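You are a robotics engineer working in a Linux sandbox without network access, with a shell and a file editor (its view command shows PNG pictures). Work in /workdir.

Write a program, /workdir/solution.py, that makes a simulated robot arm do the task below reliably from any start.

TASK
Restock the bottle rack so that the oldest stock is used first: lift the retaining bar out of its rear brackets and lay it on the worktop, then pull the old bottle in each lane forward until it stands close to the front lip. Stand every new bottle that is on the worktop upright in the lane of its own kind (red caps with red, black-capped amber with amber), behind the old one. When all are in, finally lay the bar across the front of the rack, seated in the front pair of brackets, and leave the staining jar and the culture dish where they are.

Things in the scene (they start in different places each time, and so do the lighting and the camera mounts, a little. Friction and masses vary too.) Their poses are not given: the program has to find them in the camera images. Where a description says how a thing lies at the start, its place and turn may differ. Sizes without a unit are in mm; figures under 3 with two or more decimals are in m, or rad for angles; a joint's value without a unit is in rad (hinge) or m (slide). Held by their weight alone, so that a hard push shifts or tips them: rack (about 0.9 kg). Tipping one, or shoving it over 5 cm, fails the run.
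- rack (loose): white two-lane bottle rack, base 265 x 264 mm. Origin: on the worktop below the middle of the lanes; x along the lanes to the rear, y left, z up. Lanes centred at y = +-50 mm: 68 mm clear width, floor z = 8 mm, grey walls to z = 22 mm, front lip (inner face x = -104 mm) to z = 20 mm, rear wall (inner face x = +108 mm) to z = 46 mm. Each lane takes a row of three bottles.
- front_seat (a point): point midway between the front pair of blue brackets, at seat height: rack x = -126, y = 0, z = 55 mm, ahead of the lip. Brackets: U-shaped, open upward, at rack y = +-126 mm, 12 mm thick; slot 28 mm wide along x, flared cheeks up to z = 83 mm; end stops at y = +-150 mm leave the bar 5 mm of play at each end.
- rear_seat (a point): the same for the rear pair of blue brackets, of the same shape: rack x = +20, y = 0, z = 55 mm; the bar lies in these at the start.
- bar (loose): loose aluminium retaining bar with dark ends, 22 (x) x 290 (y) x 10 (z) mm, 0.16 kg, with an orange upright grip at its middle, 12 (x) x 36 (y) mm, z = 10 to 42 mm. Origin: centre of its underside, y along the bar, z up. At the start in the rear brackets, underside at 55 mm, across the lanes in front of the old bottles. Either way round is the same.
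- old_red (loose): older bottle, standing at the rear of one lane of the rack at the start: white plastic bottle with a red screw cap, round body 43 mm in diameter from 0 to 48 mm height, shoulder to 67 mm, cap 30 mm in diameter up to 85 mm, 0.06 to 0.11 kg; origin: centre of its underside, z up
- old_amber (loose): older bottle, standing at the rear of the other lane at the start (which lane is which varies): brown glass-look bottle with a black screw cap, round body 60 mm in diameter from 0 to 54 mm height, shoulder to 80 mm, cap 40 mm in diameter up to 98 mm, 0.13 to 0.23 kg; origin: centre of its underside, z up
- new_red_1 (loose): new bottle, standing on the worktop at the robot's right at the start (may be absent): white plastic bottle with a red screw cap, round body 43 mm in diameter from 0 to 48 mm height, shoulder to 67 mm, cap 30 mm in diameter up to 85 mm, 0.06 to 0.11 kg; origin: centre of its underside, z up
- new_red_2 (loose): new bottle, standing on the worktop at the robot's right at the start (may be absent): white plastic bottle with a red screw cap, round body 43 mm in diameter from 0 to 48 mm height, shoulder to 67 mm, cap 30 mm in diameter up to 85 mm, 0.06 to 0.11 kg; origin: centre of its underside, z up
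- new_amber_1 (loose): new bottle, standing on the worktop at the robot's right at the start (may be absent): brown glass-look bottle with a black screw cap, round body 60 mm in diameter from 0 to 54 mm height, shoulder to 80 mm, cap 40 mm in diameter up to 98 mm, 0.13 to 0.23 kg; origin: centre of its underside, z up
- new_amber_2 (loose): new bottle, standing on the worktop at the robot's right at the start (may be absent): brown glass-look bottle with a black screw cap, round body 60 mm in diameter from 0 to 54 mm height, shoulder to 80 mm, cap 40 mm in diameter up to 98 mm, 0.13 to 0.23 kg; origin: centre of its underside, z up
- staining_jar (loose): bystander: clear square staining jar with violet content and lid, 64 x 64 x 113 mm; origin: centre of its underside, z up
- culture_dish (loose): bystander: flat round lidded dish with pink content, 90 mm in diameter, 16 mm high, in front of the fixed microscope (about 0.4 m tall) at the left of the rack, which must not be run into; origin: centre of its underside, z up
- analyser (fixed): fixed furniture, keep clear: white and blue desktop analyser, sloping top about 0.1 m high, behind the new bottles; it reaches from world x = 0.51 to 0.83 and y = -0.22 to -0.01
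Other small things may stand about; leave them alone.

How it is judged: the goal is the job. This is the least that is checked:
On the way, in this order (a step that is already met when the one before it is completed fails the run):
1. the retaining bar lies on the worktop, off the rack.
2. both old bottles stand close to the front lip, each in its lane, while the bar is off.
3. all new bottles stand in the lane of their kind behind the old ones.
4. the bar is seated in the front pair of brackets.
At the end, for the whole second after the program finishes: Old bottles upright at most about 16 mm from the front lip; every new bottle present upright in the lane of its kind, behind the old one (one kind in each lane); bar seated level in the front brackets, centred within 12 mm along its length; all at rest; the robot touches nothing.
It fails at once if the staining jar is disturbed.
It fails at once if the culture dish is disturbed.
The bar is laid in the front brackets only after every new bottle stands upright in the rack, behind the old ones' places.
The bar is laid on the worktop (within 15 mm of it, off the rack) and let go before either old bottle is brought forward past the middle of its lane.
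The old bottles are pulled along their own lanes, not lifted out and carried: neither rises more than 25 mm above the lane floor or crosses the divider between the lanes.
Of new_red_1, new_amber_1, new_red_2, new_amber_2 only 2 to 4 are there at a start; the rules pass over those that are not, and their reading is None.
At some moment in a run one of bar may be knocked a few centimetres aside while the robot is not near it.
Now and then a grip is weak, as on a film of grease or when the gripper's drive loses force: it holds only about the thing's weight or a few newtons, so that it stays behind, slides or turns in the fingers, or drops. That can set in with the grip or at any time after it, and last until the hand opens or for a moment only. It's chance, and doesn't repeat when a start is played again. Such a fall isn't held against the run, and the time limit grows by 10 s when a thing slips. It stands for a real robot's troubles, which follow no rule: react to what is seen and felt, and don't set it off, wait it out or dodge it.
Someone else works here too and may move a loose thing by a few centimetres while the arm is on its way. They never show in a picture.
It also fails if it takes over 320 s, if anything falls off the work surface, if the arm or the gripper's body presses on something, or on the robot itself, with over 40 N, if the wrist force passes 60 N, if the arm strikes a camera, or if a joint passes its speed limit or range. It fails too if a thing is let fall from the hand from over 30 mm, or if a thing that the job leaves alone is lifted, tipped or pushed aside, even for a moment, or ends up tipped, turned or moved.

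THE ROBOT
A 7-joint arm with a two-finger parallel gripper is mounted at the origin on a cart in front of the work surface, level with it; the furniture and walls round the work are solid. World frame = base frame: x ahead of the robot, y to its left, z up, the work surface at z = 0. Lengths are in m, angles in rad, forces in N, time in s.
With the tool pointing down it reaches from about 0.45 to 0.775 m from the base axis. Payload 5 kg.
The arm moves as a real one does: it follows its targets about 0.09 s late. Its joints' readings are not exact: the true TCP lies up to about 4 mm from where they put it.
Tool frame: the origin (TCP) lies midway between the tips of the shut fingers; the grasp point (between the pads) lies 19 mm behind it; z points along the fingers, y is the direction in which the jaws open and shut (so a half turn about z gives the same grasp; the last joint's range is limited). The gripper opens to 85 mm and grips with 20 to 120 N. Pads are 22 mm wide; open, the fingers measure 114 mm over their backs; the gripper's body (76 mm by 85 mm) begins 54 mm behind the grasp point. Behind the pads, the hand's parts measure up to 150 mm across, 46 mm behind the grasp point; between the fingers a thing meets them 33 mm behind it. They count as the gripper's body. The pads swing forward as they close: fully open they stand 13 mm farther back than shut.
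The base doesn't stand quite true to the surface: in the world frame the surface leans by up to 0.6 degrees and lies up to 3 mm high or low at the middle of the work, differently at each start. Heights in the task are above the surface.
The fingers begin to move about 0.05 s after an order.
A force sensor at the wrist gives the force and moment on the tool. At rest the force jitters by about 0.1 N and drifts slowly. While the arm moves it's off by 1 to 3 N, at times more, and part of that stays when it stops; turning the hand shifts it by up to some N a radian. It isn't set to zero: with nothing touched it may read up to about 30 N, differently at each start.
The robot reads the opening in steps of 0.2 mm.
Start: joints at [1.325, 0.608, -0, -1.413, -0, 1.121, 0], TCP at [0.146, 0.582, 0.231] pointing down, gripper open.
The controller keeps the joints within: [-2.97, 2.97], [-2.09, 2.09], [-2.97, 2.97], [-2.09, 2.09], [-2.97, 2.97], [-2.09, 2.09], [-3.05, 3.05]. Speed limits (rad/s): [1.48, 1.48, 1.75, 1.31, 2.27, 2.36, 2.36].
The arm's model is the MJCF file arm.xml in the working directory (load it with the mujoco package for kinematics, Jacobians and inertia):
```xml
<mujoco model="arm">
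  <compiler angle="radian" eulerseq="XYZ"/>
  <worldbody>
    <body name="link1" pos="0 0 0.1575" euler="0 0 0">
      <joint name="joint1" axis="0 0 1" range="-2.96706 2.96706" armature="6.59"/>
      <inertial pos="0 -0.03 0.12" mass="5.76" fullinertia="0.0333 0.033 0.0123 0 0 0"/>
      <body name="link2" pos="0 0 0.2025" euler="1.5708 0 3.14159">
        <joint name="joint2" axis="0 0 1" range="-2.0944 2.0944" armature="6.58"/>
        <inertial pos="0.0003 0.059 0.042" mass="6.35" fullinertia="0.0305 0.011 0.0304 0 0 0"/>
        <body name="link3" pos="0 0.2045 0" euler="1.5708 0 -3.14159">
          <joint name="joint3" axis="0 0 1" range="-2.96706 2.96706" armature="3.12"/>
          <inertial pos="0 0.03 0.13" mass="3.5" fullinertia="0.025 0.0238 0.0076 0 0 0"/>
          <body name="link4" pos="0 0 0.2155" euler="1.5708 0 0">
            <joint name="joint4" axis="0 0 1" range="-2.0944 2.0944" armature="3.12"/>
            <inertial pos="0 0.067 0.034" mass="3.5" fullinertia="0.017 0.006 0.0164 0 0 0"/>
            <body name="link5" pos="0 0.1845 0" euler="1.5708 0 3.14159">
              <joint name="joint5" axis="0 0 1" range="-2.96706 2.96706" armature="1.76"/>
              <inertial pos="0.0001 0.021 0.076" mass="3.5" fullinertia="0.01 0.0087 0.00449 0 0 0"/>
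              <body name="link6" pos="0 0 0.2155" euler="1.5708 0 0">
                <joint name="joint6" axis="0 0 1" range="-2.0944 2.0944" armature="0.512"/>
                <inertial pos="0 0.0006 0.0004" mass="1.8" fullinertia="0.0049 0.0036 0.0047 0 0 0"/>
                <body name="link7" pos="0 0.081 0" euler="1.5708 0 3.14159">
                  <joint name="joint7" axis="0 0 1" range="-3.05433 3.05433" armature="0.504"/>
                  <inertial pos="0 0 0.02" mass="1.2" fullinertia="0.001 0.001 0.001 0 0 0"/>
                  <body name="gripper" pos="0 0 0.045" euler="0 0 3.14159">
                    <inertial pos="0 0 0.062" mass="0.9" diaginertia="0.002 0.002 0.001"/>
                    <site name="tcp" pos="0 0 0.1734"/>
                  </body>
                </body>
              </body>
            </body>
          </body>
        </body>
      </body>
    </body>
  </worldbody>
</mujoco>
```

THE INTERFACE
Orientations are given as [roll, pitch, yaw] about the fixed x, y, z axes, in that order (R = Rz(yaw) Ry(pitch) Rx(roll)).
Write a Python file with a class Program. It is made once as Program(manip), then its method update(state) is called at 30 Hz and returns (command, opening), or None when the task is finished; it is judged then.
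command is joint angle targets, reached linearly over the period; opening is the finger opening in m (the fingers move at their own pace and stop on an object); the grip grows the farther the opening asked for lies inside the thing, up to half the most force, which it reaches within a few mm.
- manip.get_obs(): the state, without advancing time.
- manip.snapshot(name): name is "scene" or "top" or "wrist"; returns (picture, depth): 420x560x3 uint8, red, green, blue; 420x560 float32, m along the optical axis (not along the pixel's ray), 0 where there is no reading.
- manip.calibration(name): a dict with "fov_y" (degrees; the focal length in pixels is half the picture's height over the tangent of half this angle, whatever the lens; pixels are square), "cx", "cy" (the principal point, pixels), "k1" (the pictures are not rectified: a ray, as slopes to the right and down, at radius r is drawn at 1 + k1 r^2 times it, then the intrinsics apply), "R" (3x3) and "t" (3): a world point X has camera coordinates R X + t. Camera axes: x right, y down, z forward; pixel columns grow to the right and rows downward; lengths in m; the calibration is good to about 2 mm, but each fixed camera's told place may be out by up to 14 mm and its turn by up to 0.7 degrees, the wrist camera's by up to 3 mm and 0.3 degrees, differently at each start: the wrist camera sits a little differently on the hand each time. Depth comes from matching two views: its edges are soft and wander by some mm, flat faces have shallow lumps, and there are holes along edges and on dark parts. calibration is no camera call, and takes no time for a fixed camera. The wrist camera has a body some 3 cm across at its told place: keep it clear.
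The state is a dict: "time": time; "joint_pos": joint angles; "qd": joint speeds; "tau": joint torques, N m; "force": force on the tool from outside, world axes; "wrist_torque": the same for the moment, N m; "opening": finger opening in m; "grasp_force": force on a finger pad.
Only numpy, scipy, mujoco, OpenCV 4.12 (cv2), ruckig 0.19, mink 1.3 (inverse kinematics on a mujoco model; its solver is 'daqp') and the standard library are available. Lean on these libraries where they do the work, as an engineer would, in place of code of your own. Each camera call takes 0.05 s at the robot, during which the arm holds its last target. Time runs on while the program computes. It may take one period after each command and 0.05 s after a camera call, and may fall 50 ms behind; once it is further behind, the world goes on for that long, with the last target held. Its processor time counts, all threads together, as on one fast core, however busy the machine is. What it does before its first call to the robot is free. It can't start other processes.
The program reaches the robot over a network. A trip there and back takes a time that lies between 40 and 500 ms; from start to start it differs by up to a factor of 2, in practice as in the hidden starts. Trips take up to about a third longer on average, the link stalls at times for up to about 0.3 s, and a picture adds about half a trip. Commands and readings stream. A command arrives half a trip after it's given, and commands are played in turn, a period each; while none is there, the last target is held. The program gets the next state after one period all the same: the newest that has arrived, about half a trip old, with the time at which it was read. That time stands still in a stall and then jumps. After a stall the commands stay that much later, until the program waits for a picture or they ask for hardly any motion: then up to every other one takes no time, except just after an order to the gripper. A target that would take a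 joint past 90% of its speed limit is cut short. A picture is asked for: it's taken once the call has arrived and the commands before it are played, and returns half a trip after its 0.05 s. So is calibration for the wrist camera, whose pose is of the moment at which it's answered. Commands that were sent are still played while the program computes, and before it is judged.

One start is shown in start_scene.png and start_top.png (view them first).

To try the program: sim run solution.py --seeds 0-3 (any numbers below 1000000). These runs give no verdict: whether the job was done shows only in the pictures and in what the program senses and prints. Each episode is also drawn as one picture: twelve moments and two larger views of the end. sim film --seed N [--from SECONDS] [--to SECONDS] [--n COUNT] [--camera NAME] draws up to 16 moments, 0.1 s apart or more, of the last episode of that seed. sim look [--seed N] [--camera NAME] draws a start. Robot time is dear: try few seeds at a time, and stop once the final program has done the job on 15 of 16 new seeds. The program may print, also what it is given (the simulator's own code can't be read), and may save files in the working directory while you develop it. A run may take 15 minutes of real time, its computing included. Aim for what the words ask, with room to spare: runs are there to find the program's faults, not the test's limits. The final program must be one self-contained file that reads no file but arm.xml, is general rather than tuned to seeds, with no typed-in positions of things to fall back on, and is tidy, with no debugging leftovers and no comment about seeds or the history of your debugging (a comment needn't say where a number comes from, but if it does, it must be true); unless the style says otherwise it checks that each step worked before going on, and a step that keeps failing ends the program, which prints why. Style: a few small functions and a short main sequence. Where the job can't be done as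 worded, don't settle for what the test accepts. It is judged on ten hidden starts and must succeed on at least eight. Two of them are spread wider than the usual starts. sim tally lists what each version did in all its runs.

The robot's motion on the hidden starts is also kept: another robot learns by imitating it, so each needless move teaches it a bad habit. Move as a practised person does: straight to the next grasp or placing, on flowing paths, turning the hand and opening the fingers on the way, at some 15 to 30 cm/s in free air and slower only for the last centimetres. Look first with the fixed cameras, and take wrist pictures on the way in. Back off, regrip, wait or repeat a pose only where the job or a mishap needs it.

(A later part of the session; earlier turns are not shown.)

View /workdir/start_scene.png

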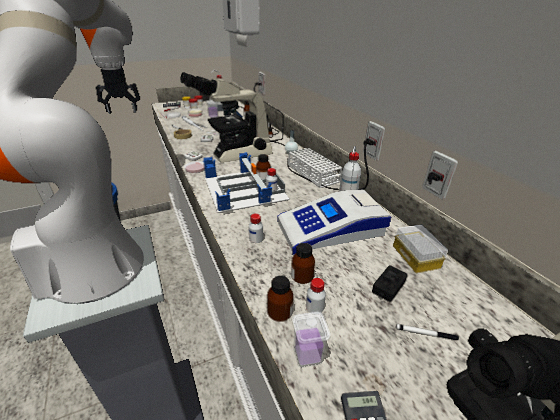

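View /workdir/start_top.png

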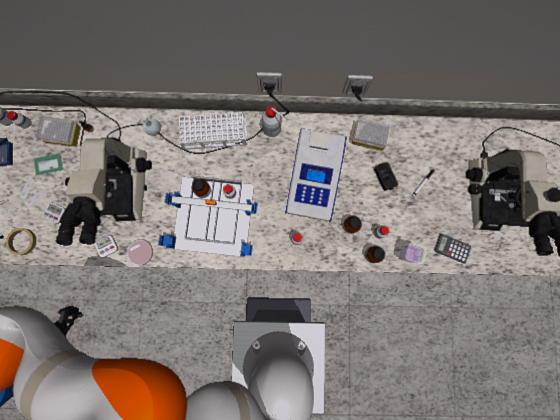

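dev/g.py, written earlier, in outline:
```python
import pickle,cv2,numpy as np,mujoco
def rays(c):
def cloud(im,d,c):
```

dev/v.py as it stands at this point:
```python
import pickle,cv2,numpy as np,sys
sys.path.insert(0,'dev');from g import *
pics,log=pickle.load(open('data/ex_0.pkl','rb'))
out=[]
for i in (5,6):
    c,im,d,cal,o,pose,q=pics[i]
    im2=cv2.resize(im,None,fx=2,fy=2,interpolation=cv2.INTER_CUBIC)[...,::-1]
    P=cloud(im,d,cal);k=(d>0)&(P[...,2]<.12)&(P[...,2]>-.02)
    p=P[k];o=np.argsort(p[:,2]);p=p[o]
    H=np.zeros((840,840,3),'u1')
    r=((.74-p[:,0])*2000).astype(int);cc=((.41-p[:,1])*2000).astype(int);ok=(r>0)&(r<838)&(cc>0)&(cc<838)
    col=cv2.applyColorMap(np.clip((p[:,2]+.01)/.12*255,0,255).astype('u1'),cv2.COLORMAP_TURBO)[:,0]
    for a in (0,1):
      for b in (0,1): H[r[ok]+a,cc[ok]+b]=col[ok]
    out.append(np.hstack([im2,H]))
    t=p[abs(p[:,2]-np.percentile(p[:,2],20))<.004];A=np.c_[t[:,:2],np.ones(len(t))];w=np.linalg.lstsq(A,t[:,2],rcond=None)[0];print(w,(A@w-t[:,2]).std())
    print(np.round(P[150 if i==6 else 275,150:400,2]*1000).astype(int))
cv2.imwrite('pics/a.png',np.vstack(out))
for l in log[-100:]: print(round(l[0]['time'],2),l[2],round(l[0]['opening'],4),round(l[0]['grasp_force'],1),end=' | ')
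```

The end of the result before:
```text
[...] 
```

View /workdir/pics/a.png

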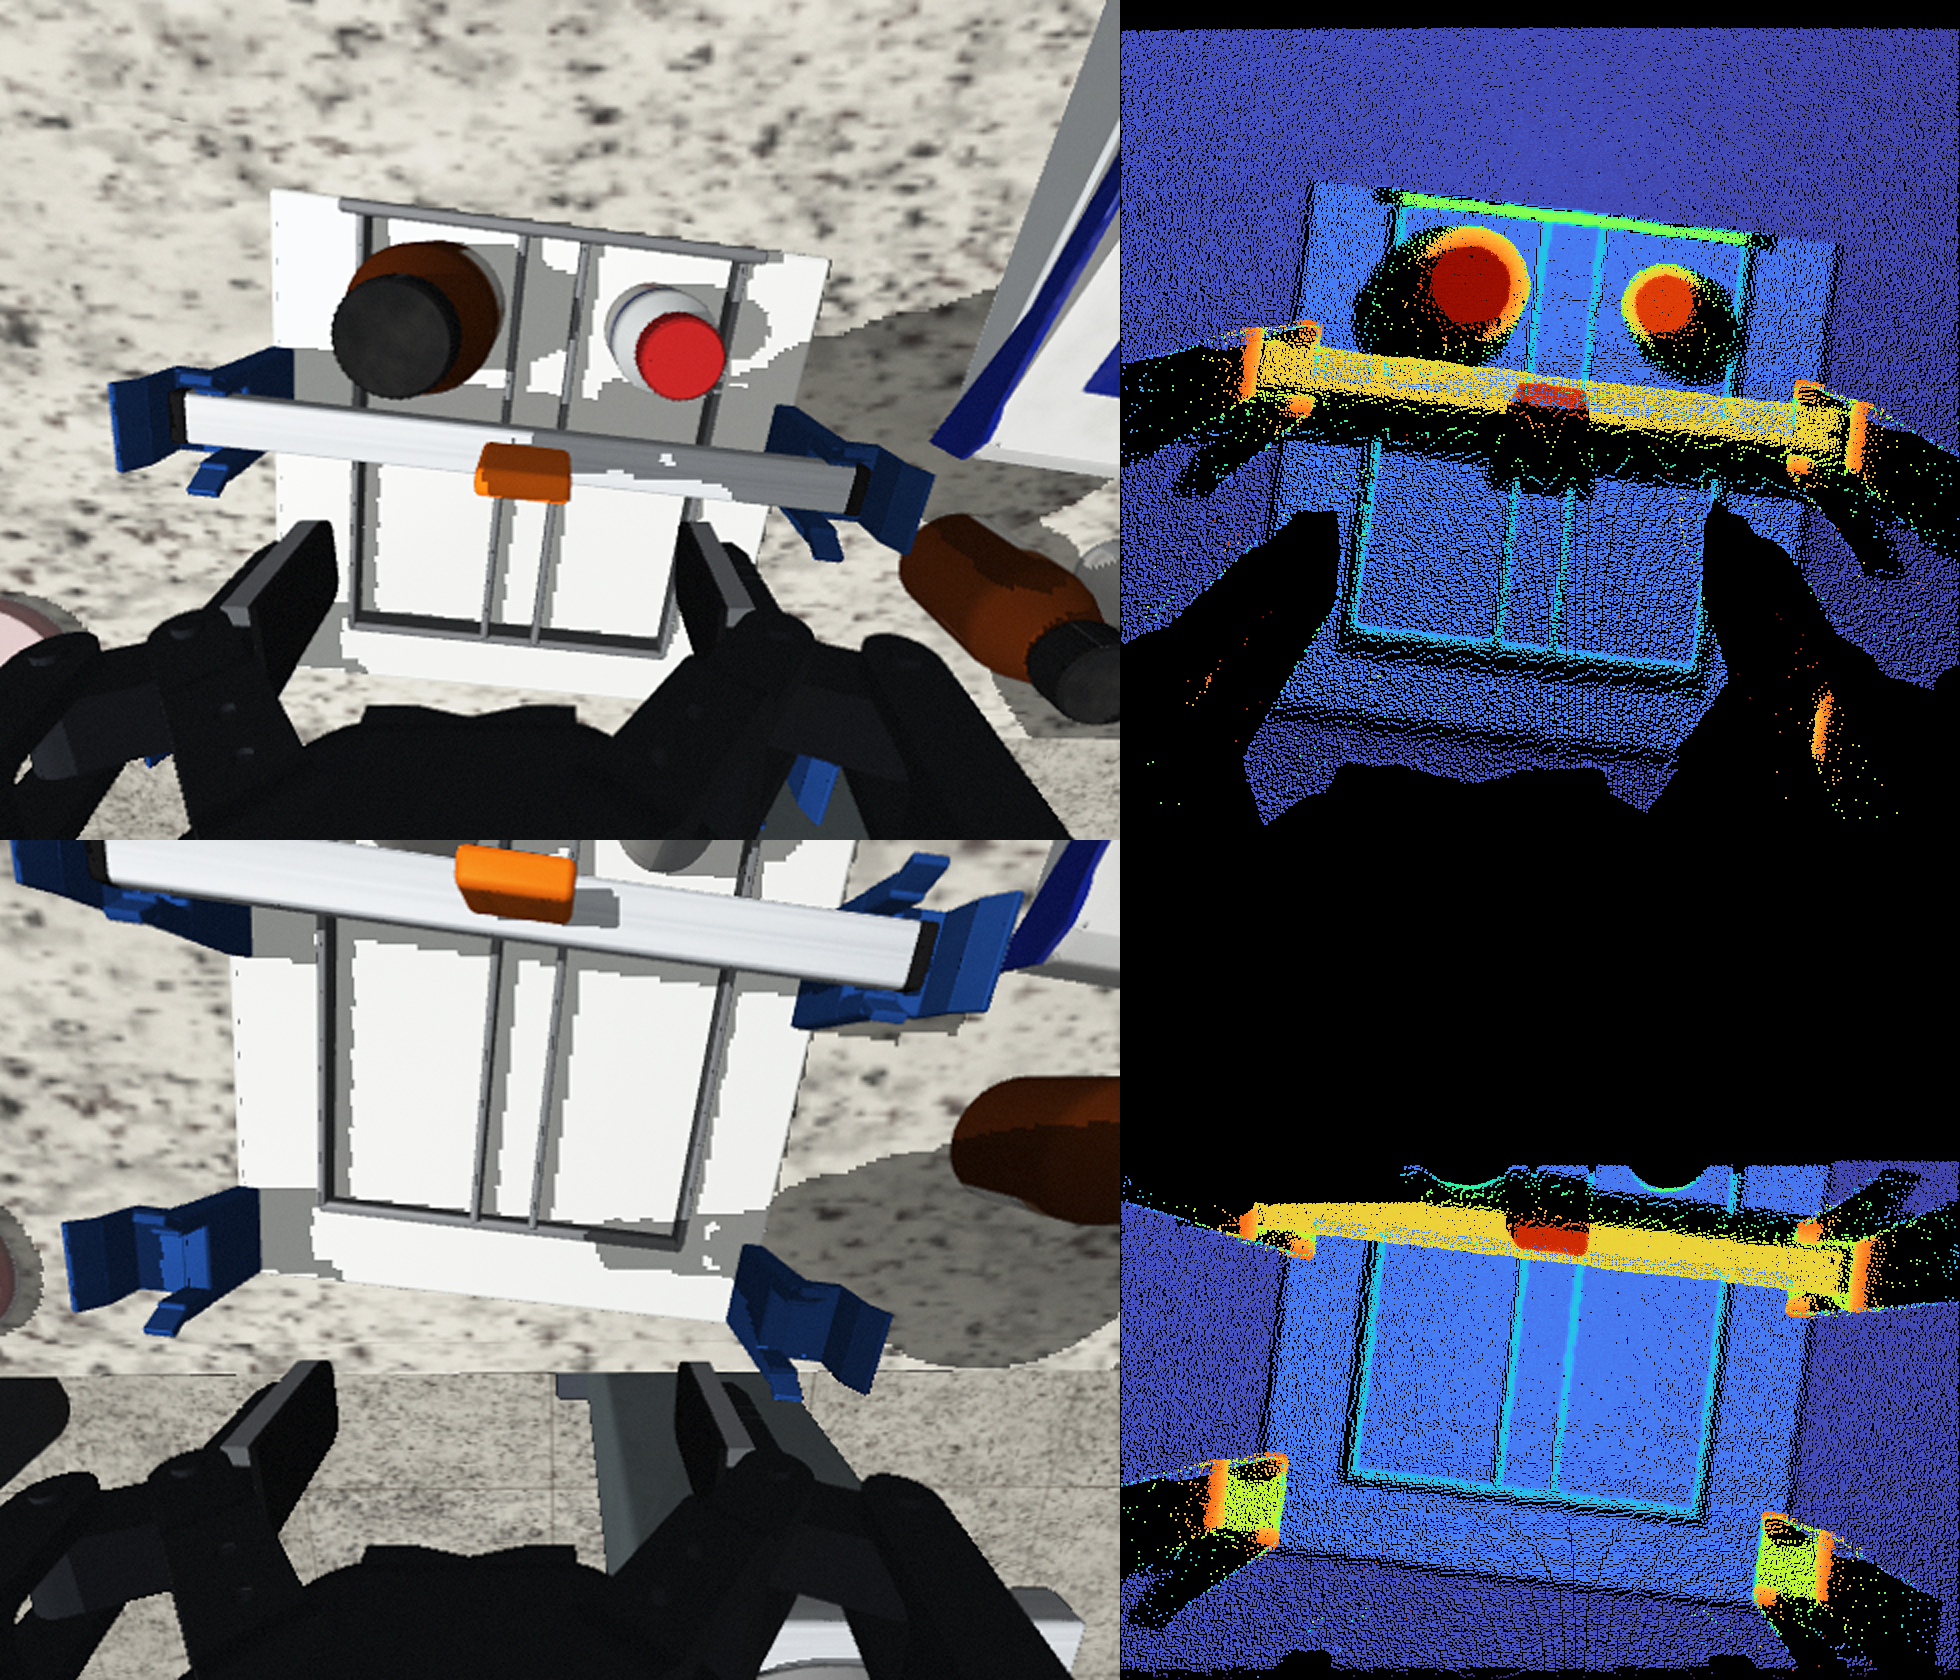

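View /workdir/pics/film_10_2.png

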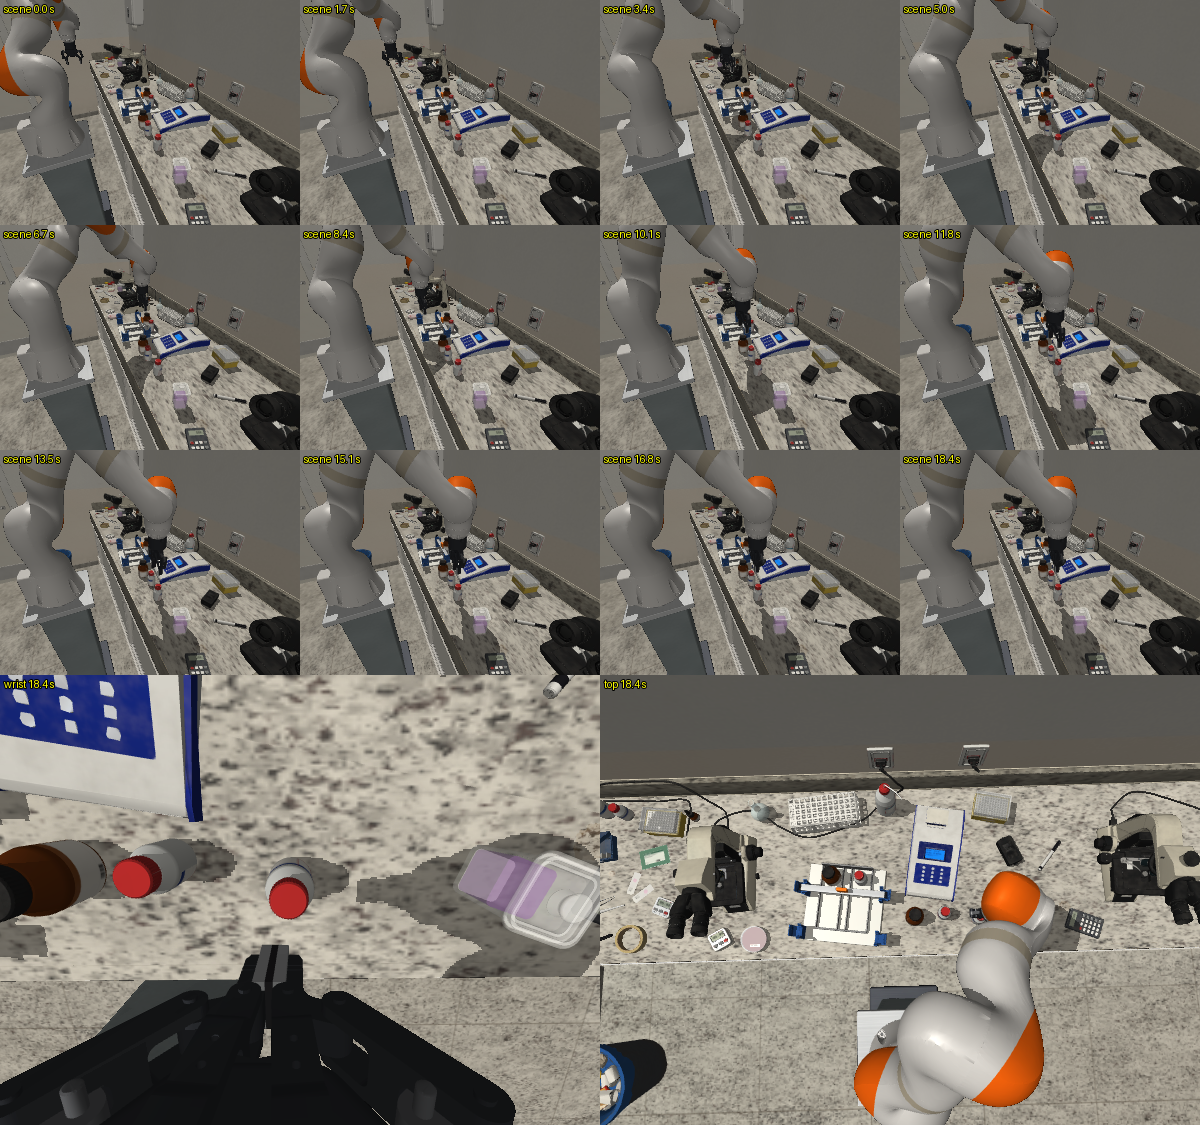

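```bash
cd /workdir; cat > dev/v.py <<'E'
import pickle,cv2,numpy as np,sys,mujoco
sys.path.insert(0,'dev');from g import *
m=mujoco.MjModel.from_xml_path('arm.xml');D=mujoco.MjData(m)
def tool(P,q):
    D.qpos[:]=q;mujoco.mj_kinematics(m,D);return (P-D.site_xpos[0])@D.site_xmat[0].reshape(3,3)
pics,log=pickle.load(open('data/ex_0.pkl','rb'))
def plot(a,b,col,lo,sc=4000,n=(420,700)):
    H=np.zeros(n+(3,),'u1');r=((a-lo[0])*sc).astype(int);c=((b-lo[1])*sc).astype(int);ok=(r>=0)&(r<n[0])&(c>=0)&(c<n[1])
    H[::40]=60;H[:,::40]=60
    H[r[ok],c[ok]]=cv2.applyColorMap(np.clip(col*255,0,255).astype('u1'),cv2.COLORMAP_TURBO)[:,0][ok];return H
rows=[]
for i in (8,9,10):
    c,im,d,cal,o,pose,q=pics[i]
    T=tool(cloud(im,d,cal),o['joint_pos'])[d>0];T=T[T[:,2]<.005]
    rows.append(np.hstack([plot(T[:,2],T[:,1],(T[:,0]+.04)/.08,(-.1,-.09)),plot(T[:,2],T[:,0],abs(T[:,1])/.08,(-.1,-.09))]))
cv2.imwrite('pics/a.png',np.vstack(rows))
for i in range(8):
    d=pickle.load(open(f'data/cap_{i}.pkl','rb'))
    T=tool(cloud(*d['wrist']),d['obs']['joint_pos'])[d['wrist'][1]>0]
    k=(T[:,2]<-.02)&(T[:,2]>-.04)&(abs(T[:,0])<.007)&(abs(abs(T[:,1])-.0427)<.007)
    a,b=T[k&(T[:,1]>0)],T[k&(T[:,1]<0)]
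    ya,yb=np.median(a[:,1]),np.median(b[:,1])
    k=(T[:,2]<0)&(T[:,2]>-.04)&(abs(T[:,1])>.044)&(abs(T[:,1])<.05)&(T[:,0]>0)
    print(i,len(a),len(b),'mid',round((ya+yb)/2*1000,2),'gap',round((ya-yb)*1000,2),'x',np.percentile(T[k,0],70)*1000,'z',np.percentile(T[k,2],97)*1000)
    P=cloud(*d['top'])[d['top'][1]>0];k=(P[:,2]>.17)&(P[:,0]>.33)&(P[:,0]<.8)&(P[:,1]>.3)&(P[:,1]<.7)
    p=P[k];print('   micro',p.min(0),p.max(0),p[np.argmin(p[:,0]*.6+p[:,1]*.8)])
E
python dev/v.py; for s in 8 9 10 11 12 13 14 15 16 17 18 19; do sim look --seed $s --camera top; done > dev/looks.txt; python - <<'E'
import cv2,numpy as np
f=[l.split()[-1] for l in open('/workdir/dev/looks.txt')]
ims=[cv2.resize(cv2.imread(x)[90:290,100:460],None,fx=1.7,fy=1.7,interpolation=cv2.INTER_CUBIC) for x in f]
cv2.imwrite('/workdir/pics/b.png',np.vstack([np.hstack(ims[i:i+3]) for i in range(0,12,3)]))
E
```

View /workdir/pics/a.png

View /workdir/pics/b.png

```text
0 298 549 mid 0.99 gap 85.77 x 9.776253798405689 z -18.886771551521736
   micro [0.4038 0.4808 0.17  ] [0.762  0.6949 0.3907] [0.4132 0.4964 0.3752]
1 259 553 mid -1.99 gap 85.87 x 9.962713781501048 z -16.86181291527168
   micro [0.3873 0.5096 0.17  ] [0.7352 0.6914 0.3794] [0.3976 0.5117 0.3636]
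2 313 539 mid 0.38 gap 85.72 x 9.358177091383963 z -17.21601632274355
   micro [0.3994 0.4861 0.1703] [0.761  0.696  0.3963] [0.4083 0.4987 0.3769]
3 286 590 mid 0.09 gap 86.24 x 11.377633003829894 z -19.13853128994
   micro [0.3872 0.4817 0.17  ] [0.7453 0.6888 0.3786] [0.3982 0.4882 0.3692]
4 218 477 mid -0.06 gap 85.52 x 12.00258750301996 z -12.019084039623591
   micro [0.3886 0.5027 0.1701] [0.7381 0.6905 0.3716] [0.3974 0.5034 0.3554]
5 234 552 mid 0.6 gap 85.72 x 13.292365543869241 z -11.422536965795016
   micro [0.3934 0.4961 0.1702] [0.7457 0.6922 0.3739] [0.409  0.4961 0.3592]
6 306 494 mid 0.96 gap 85.35 x 11.553187681011826 z -15.785517628731885
   micro [0.3862 0.482  0.17  ] [0.7397 0.6893 0.3826] [0.3998 0.4926 0.3684]
7 294 464 mid -0.88 gap 85.63 x 11.19139983831359 z -15.318627638288076
   micro [0.3824 0.4817 0.17  ] [0.7441 0.6992 0.3853] [0.3945 0.4928 0.3687]
```

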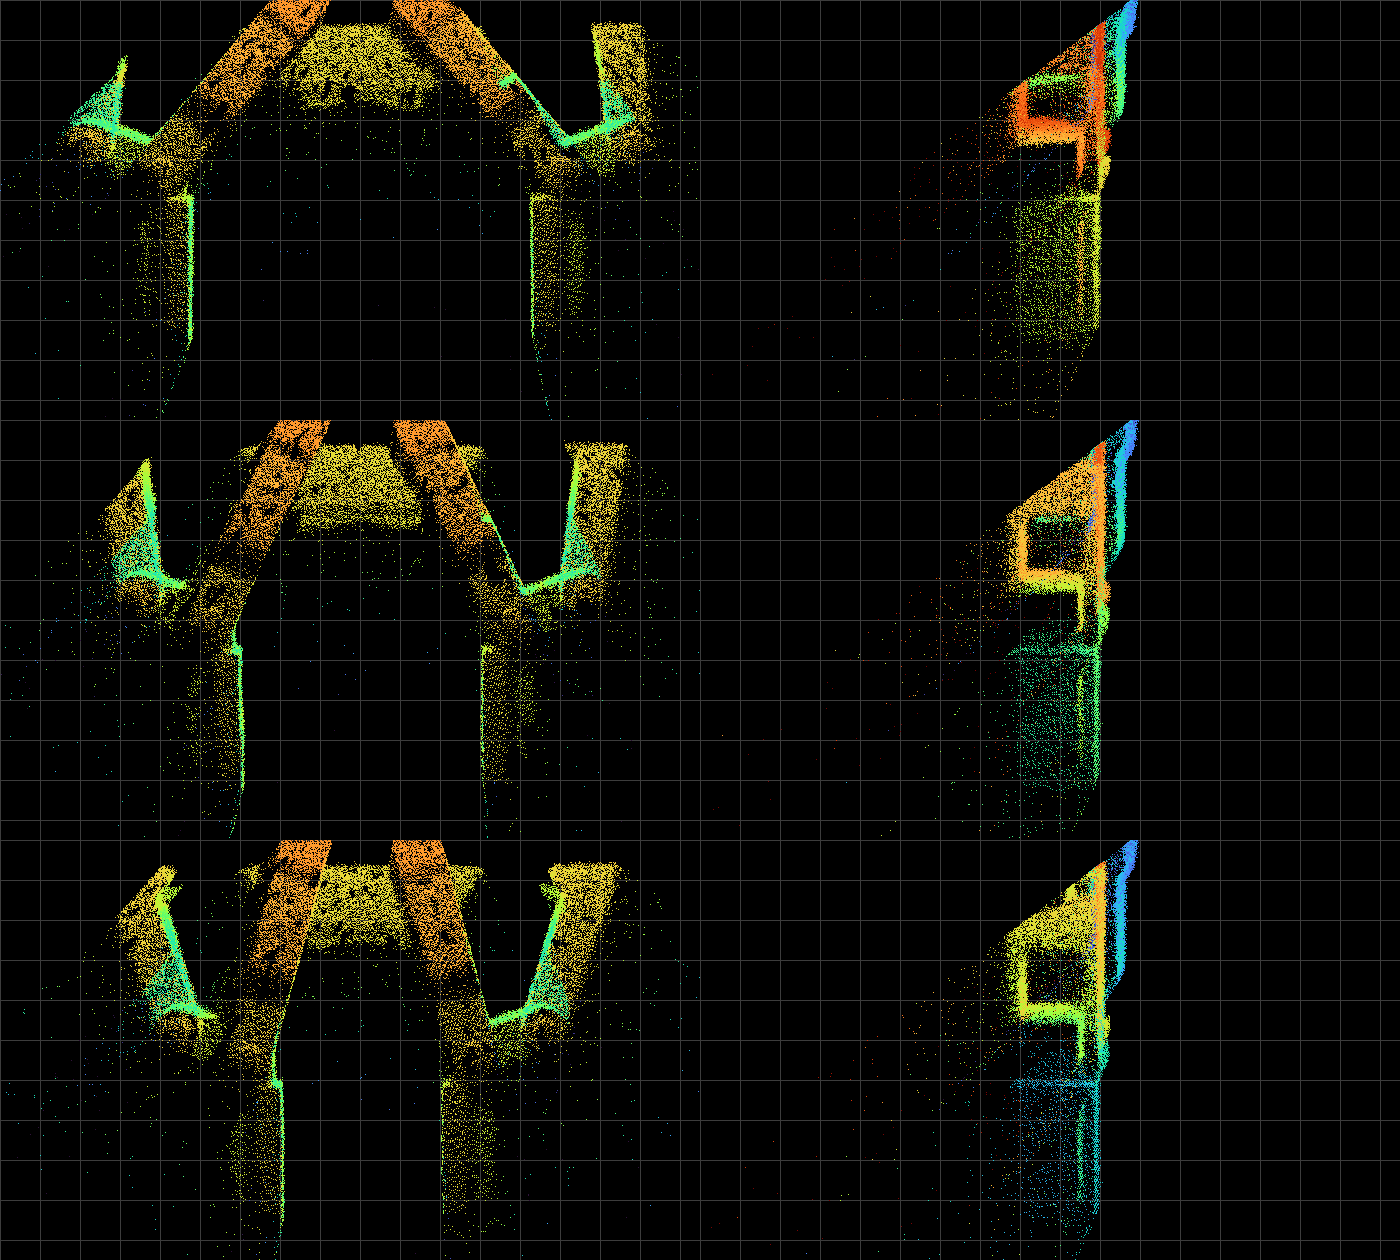

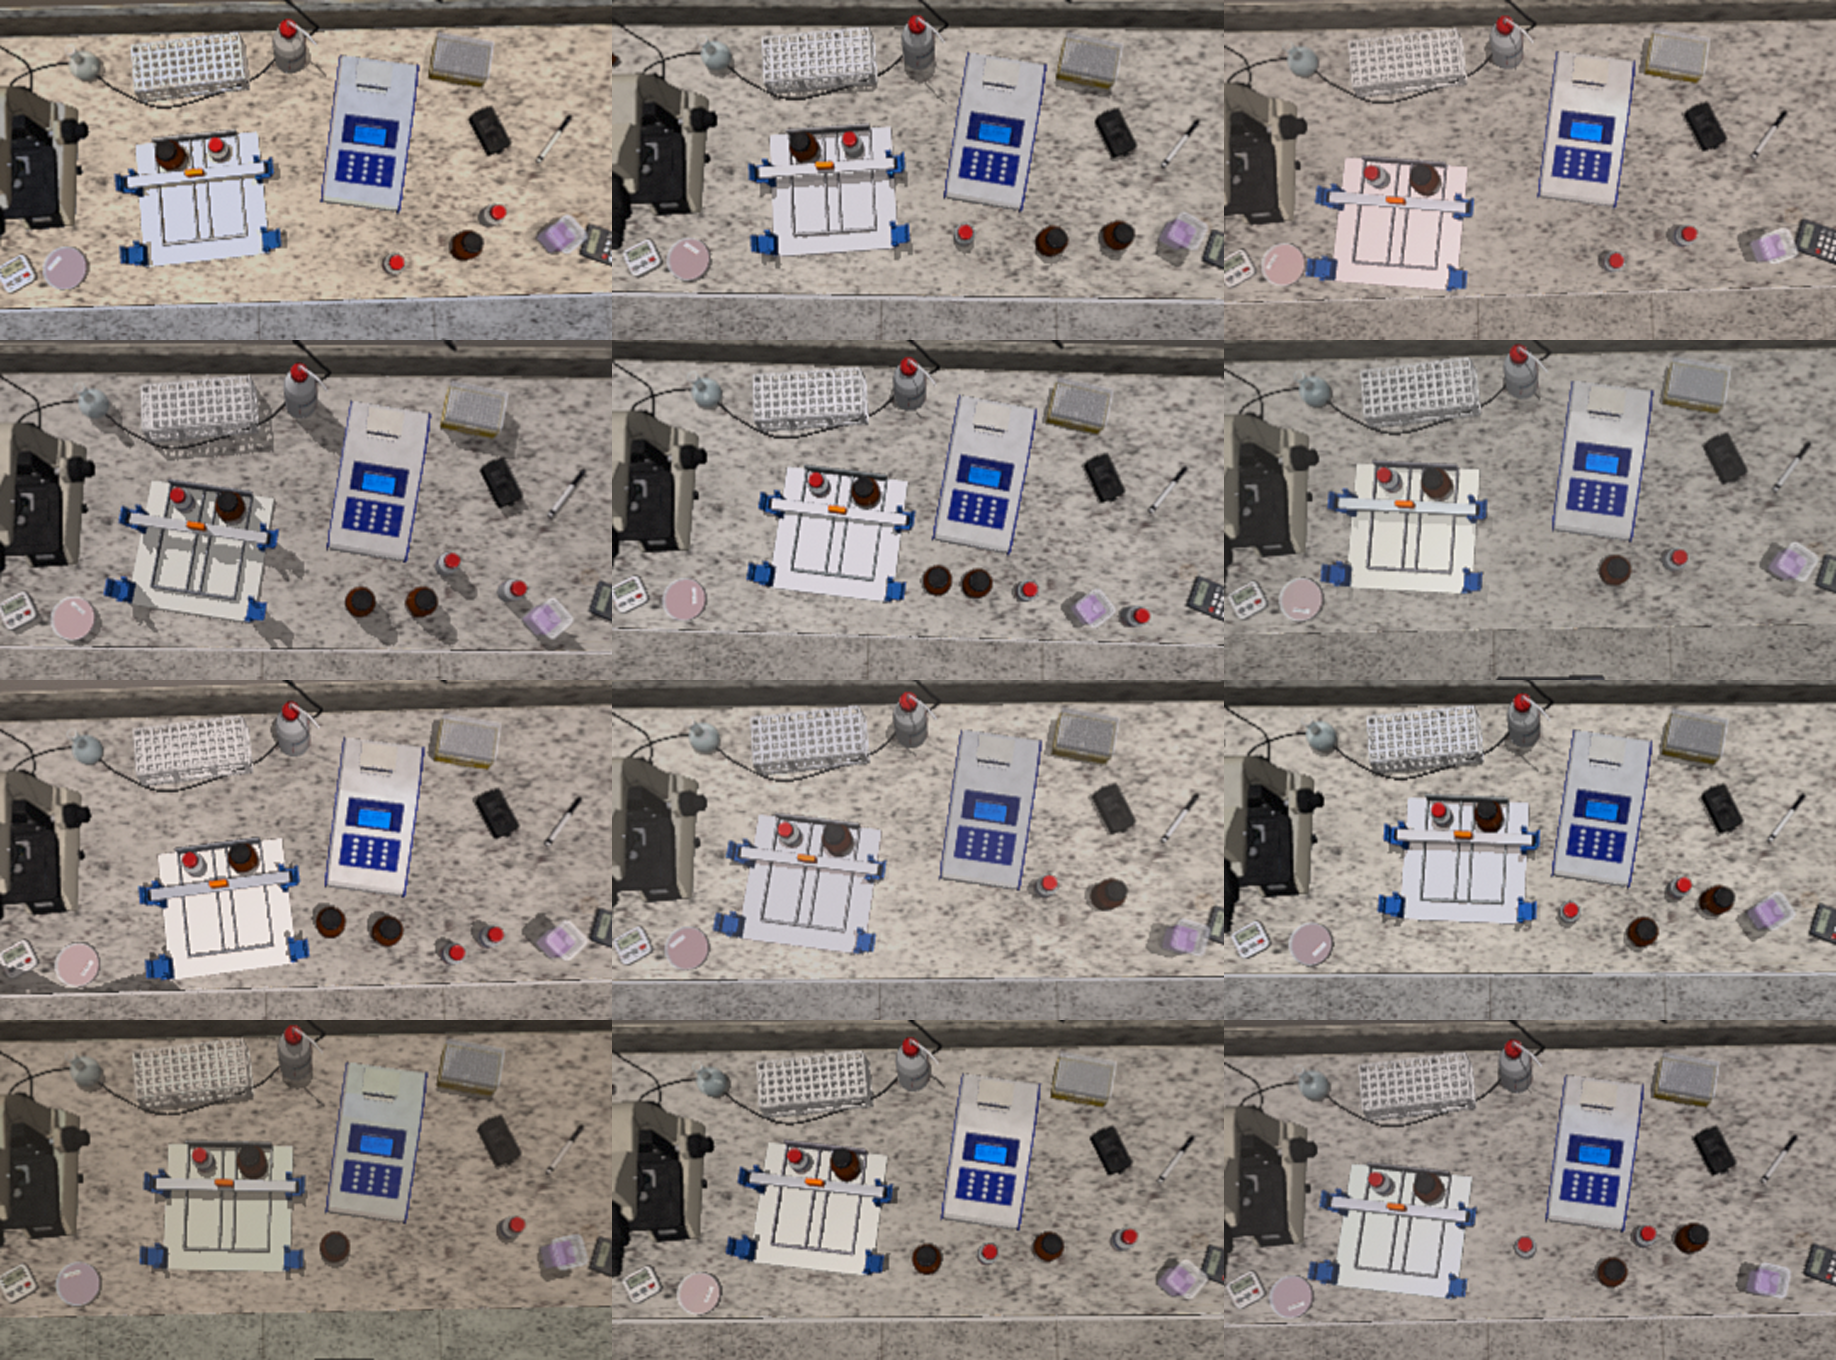

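```bash
cd /workdir; cat > dev/v.py <<'E'
import pickle,cv2,numpy as np,sys,mujoco
sys.path.insert(0,'dev');from g import *
m=mujoco.MjModel.from_xml_path('arm.xml');D=mujoco.MjData(m)
def tool(P,q):
    D.qpos[:]=q;mujoco.mj_kinematics(m,D);return (P-D.site_xpos[0])@D.site_xmat[0].reshape(3,3)
for i in range(8):
    d=pickle.load(open(f'data/cap_{i}.pkl','rb'))
    T0=tool(cloud(*d['wrist']),d['obs']['joint_pos'])[d['wrist'][1]>0]
    off=np.zeros(3)
    for it in range(3):
        T=T0-off;x,y,z=T.T;out=abs(y)-.0427
        along=(z<-.022)&(z>-.044)
        k=along&(abs(x)<.006)&(abs(out)<.006)
        dy=(np.median(y[k&(y>0)])+np.median(y[k&(y<0)]))/2
        k1=along&(out>.002)&(out<.006)&(abs(x-.011)<.006)
        k2=(abs(z+.0505)<.006)&(out>.0015)&(out<.005)&(abs(x)<.007)
        off+=[np.median(x[k1])-.011,dy,np.median(z[k2])+.0505]
    print(i,off*1000,k1.sum(),k2.sum(),x[k1].std()*1000,z[k2].std()*1000)
for i in range(8):
    d=pickle.load(open(f'data/cap_{i}.pkl','rb'));im=d['top'][0];P=cloud(*d['top']);hsv=cv2.cvtColor(im,cv2.COLOR_RGB2HSV)
    reg=(d['top'][1]>0)&(P[...,0]>.35)&(P[...,0]<.72)&(P[...,1]>-.4)&(P[...,1]<.42)
    up=reg&(P[...,2]>.035)
    H,S,V=[hsv[...,j].astype(int) for j in range(3)]
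    s=f'{i} table {np.median(im[reg],0)}'
    for n,k in dict(red=(S>130)&((H<5)|(H>170))&(V>90),orange=(S>150)&(H>8)&(H<25)&(V>110),brown=(S>80)&(H>2)&(H<25)&(V<100),blue=(S>120)&(H>95)&(H<113),dark=(S<70)&(V<75)).items():
        s+=f'\n    {n} {(k&up).sum()} '+str(np.percentile(hsv[k&up],[10,50,90],axis=0).T.astype(int).tolist() if (k&up).any() else '')
    print(s)
for f in (0,1):
  pics,log=pickle.load(open(f'data/ex_{f}.pkl','rb'))
  for i in (5,6):
    c,im,d,cal,o,pose,q=pics[i];P=cloud(im,d,cal);hsv=cv2.cvtColor(im,cv2.COLOR_RGB2HSV);up=(d>0)&(P[...,2]>.035)&(P[...,2]<.12)
    H,S,V=[hsv[...,j].astype(int) for j in range(3)]
    for n,k in dict(red=(S>130)&((H<5)|(H>170))&(V>90),orange=(S>150)&(H>8)&(H<25)&(V>110),brown=(S>80)&(H>2)&(H<25)&(V<100),blue=(S>120)&(H>95)&(H<113),dark=(S<70)&(V<75)).items():
        print(f'    {n} {(k&up).sum()} '+str(np.percentile(hsv[k&up],[10,50,90],axis=0).T.astype(int).tolist() if (k&up).any() else ''),end='')
    print()
E
python dev/v.py
```

```text
0 [-1.2832  1.013  -1.9694] 538 38 0.3704645655672216 1.0392304722039132
1 [-0.8509 -1.9983 -2.1124] 535 50 0.3663944114208744 1.2097989014903545
2 [-1.8413  0.3285 -0.7936] 515 46 0.43414463466814734 0.9094633856833283
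3 [ 0.2744  0.0897 -1.5341] 524 45 0.33651284390135827 0.8087542413965756
4 [ 0.9048 -0.0439  1.0317] 464 20 0.34190239775843617 0.9592253675334015
5 [nan nan nan] 0 0 nan nan
6 [ 0.4651  0.969  -3.4271] 524 38 0.34830977091003723 0.8960007993949245
7 [ 0.1413 -0.8691 -1.4304] 519 27 0.32414155240253045 1.1830878208853695
0 table [162. 153. 147.]
    red 175 [[0, 0, 179], [158, 211, 218], [121, 163, 168]]
    orange 35 [[9, 13, 15], [184, 255, 255], [159, 230, 244]]
    brown 158 [[8, 11, 12], [166, 239, 255], [35, 47, 62]]
    blue 567 [[103, 108, 110], [166, 202, 255], [72, 151, 248]]
    dark 332 [[0, 120, 165], [7, 15, 33], [26, 35, 60]]
1 table [159. 148. 134.]
    red 131 [[0, 0, 1], [172, 216, 225], [118, 161, 166]]
    orange 34 [[12, 13, 13], [213, 255, 255], [134, 214, 229]]
    brown 381 [[8, 10, 12], [115, 234, 255], [35, 47, 66]]
    blue 542 [[104, 107, 109], [177, 200, 255], [71, 136, 231]]
    dark 345 [[0, 15, 150], [8, 24, 43], [28, 34, 46]]
2 table [168. 158. 150.]
    red 166 [[0, 0, 1], [157, 212, 221], [135, 171, 177]]
    orange 33 [[10, 13, 15], [184, 255, 255], [155, 234, 240]]
    brown 250 [[8, 10, 12], [114, 230, 255], [32, 45, 71]]
    blue 587 [[104, 108, 111], [167, 207, 255], [49, 129, 231]]
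    dark 493 [[0, 30, 165], [7, 16, 36], [28, 37, 65]]
3 table [162. 153. 150.]
    red 114 [[0, 0, 179], [149, 211, 219], [117, 166, 172]]
    orange 31 [[10, 13, 15], [195, 255, 255], [187, 233, 248]]
    brown 404 [[7, 10, 12], [125, 231, 255], [35, 56, 64]]
    blue 592 [[103, 108, 110], [168, 204, 255], [71, 154, 246]]
    dark 529 [[0, 131, 165], [7, 19, 39], [26, 35, 50]]
4 table [183. 177. 170.]
    red 106 [[0, 0, 179], [168, 216, 224], [140, 190, 195]]
    orange 32 [[12, 16, 18], [219, 255, 255], [121, 209, 214]]
    brown 214 [[7, 10, 11], [128, 242, 255], [36, 58, 65]]
    blue 584 [[105, 107, 109], [171, 208, 255], [75, 167, 211]]
    dark 209 [[0, 90, 167], [6, 16, 39], [32, 40, 45]]
5 table [181. 171. 160.]
    red 113 [[0, 0, 1], [166, 217, 225], [123, 189, 195]]
    orange 30 [[13, 15, 18], [201, 255, 255], [121, 206, 209]]
    brown 216 [[7, 9, 11], [106, 239, 255], [34, 54, 65]]
    blue 543 [[105, 108, 110], [164, 207, 255], [86, 164, 212]]
    dark 216 [[0, 11, 168], [9, 24, 46], [28, 39, 51]]
6 table [154. 147. 145.]
    red 96 [[0, 0, 179], [155, 179, 185], [137, 161, 164]]
    orange 27 [[12, 16, 17], [171, 201, 209], [116, 182, 185]]
    brown 189 [[4, 6, 8], [84, 94, 104], [59, 63, 67]]
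    blue 439 [[107, 110, 112], [130, 159, 205], [91, 133, 179]]
    dark 808 [[0, 15, 170], [9, 16, 59], [48, 53, 62]]
7 table [151. 143. 138.]
    red 105 [[0, 0, 179], [173, 216, 223], [125, 154, 160]]
    orange 31 [[13, 16, 17], [196, 255, 255], [124, 188, 195]]
    brown 361 [[6, 9, 11], [117, 241, 255], [26, 44, 51]]
    blue 632 [[105, 108, 110], [168, 210, 255], [71, 136, 186]]
    dark 486 [[0, 100, 165], [8, 19, 43], [24, 32, 64]]
    red 1480 [[0, 0, 0], [205, 208, 211], [126, 202, 204]]    orange 886 [[11, 11, 12], [228, 236, 244], [112, 157, 182]]    brown 5255 [[9, 10, 12], [203, 226, 246], [34, 55, 83]]    blue 5363 [[108, 110, 111], [184, 198, 215], [44, 58, 130]]    dark 4986 [[0, 90, 150], [6, 15, 39], [15, 34, 41]]
    red 0     orange 1314 [[12, 15, 15], [224, 232, 240], [191, 247, 247]]    brown 3843 [[8, 10, 12], [202, 228, 250], [27, 37, 84]]    blue 13222 [[108, 110, 111], [186, 200, 213], [41, 73, 136]]    dark 981 [[14, 105, 150], [7, 18, 40], [22, 58, 71]]
    red 1893 [[1, 1, 2], [137, 186, 192], [100, 216, 218]]    orange 1123 [[10, 11, 15], [177, 200, 210], [150, 181, 251]]    brown 1628 [[9, 11, 14], [85, 106, 131], [73, 84, 96]]    blue 4664 [[108, 109, 110], [136, 190, 198], [75, 97, 179]]    dark 3924 [[18, 26, 35], [19, 28, 35], [33, 66, 72]]
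    red 0     orange 186 [[9, 9, 10], [158, 163, 169], [113, 115, 117]]    brown 0     blue 8960 [[108, 109, 110], [134, 182, 195], [70, 104, 176]]    dark 326 [[0, 30, 150], [7, 14, 33], [31, 38, 42]]
numpy/_core/fromnumeric.py:3860: RuntimeWarning: Mean of empty slice.
  return _methods._mean(a, axis=axis, dtype=dtype,
numpy/_core/_methods.py:144: RuntimeWarning: invalid value encountered in scalar divide
  ret = ret.dtype.type(ret / rcount)
numpy/_core/_methods.py:222: RuntimeWarning: Degrees of freedom <= 0 for slice
  ret = _var(a, axis=axis, dtype=dtype, out=out, ddof=ddof,
numpy/_core/_methods.py:180: RuntimeWarning: invalid value encountered in divide
  arrmean = um.true_divide(arrmean, div, out=arrmean,
numpy/_core/_methods.py:214: RuntimeWarning: invalid value encountered in scalar divide
  ret = ret.dtype.type(ret / rcount)
```

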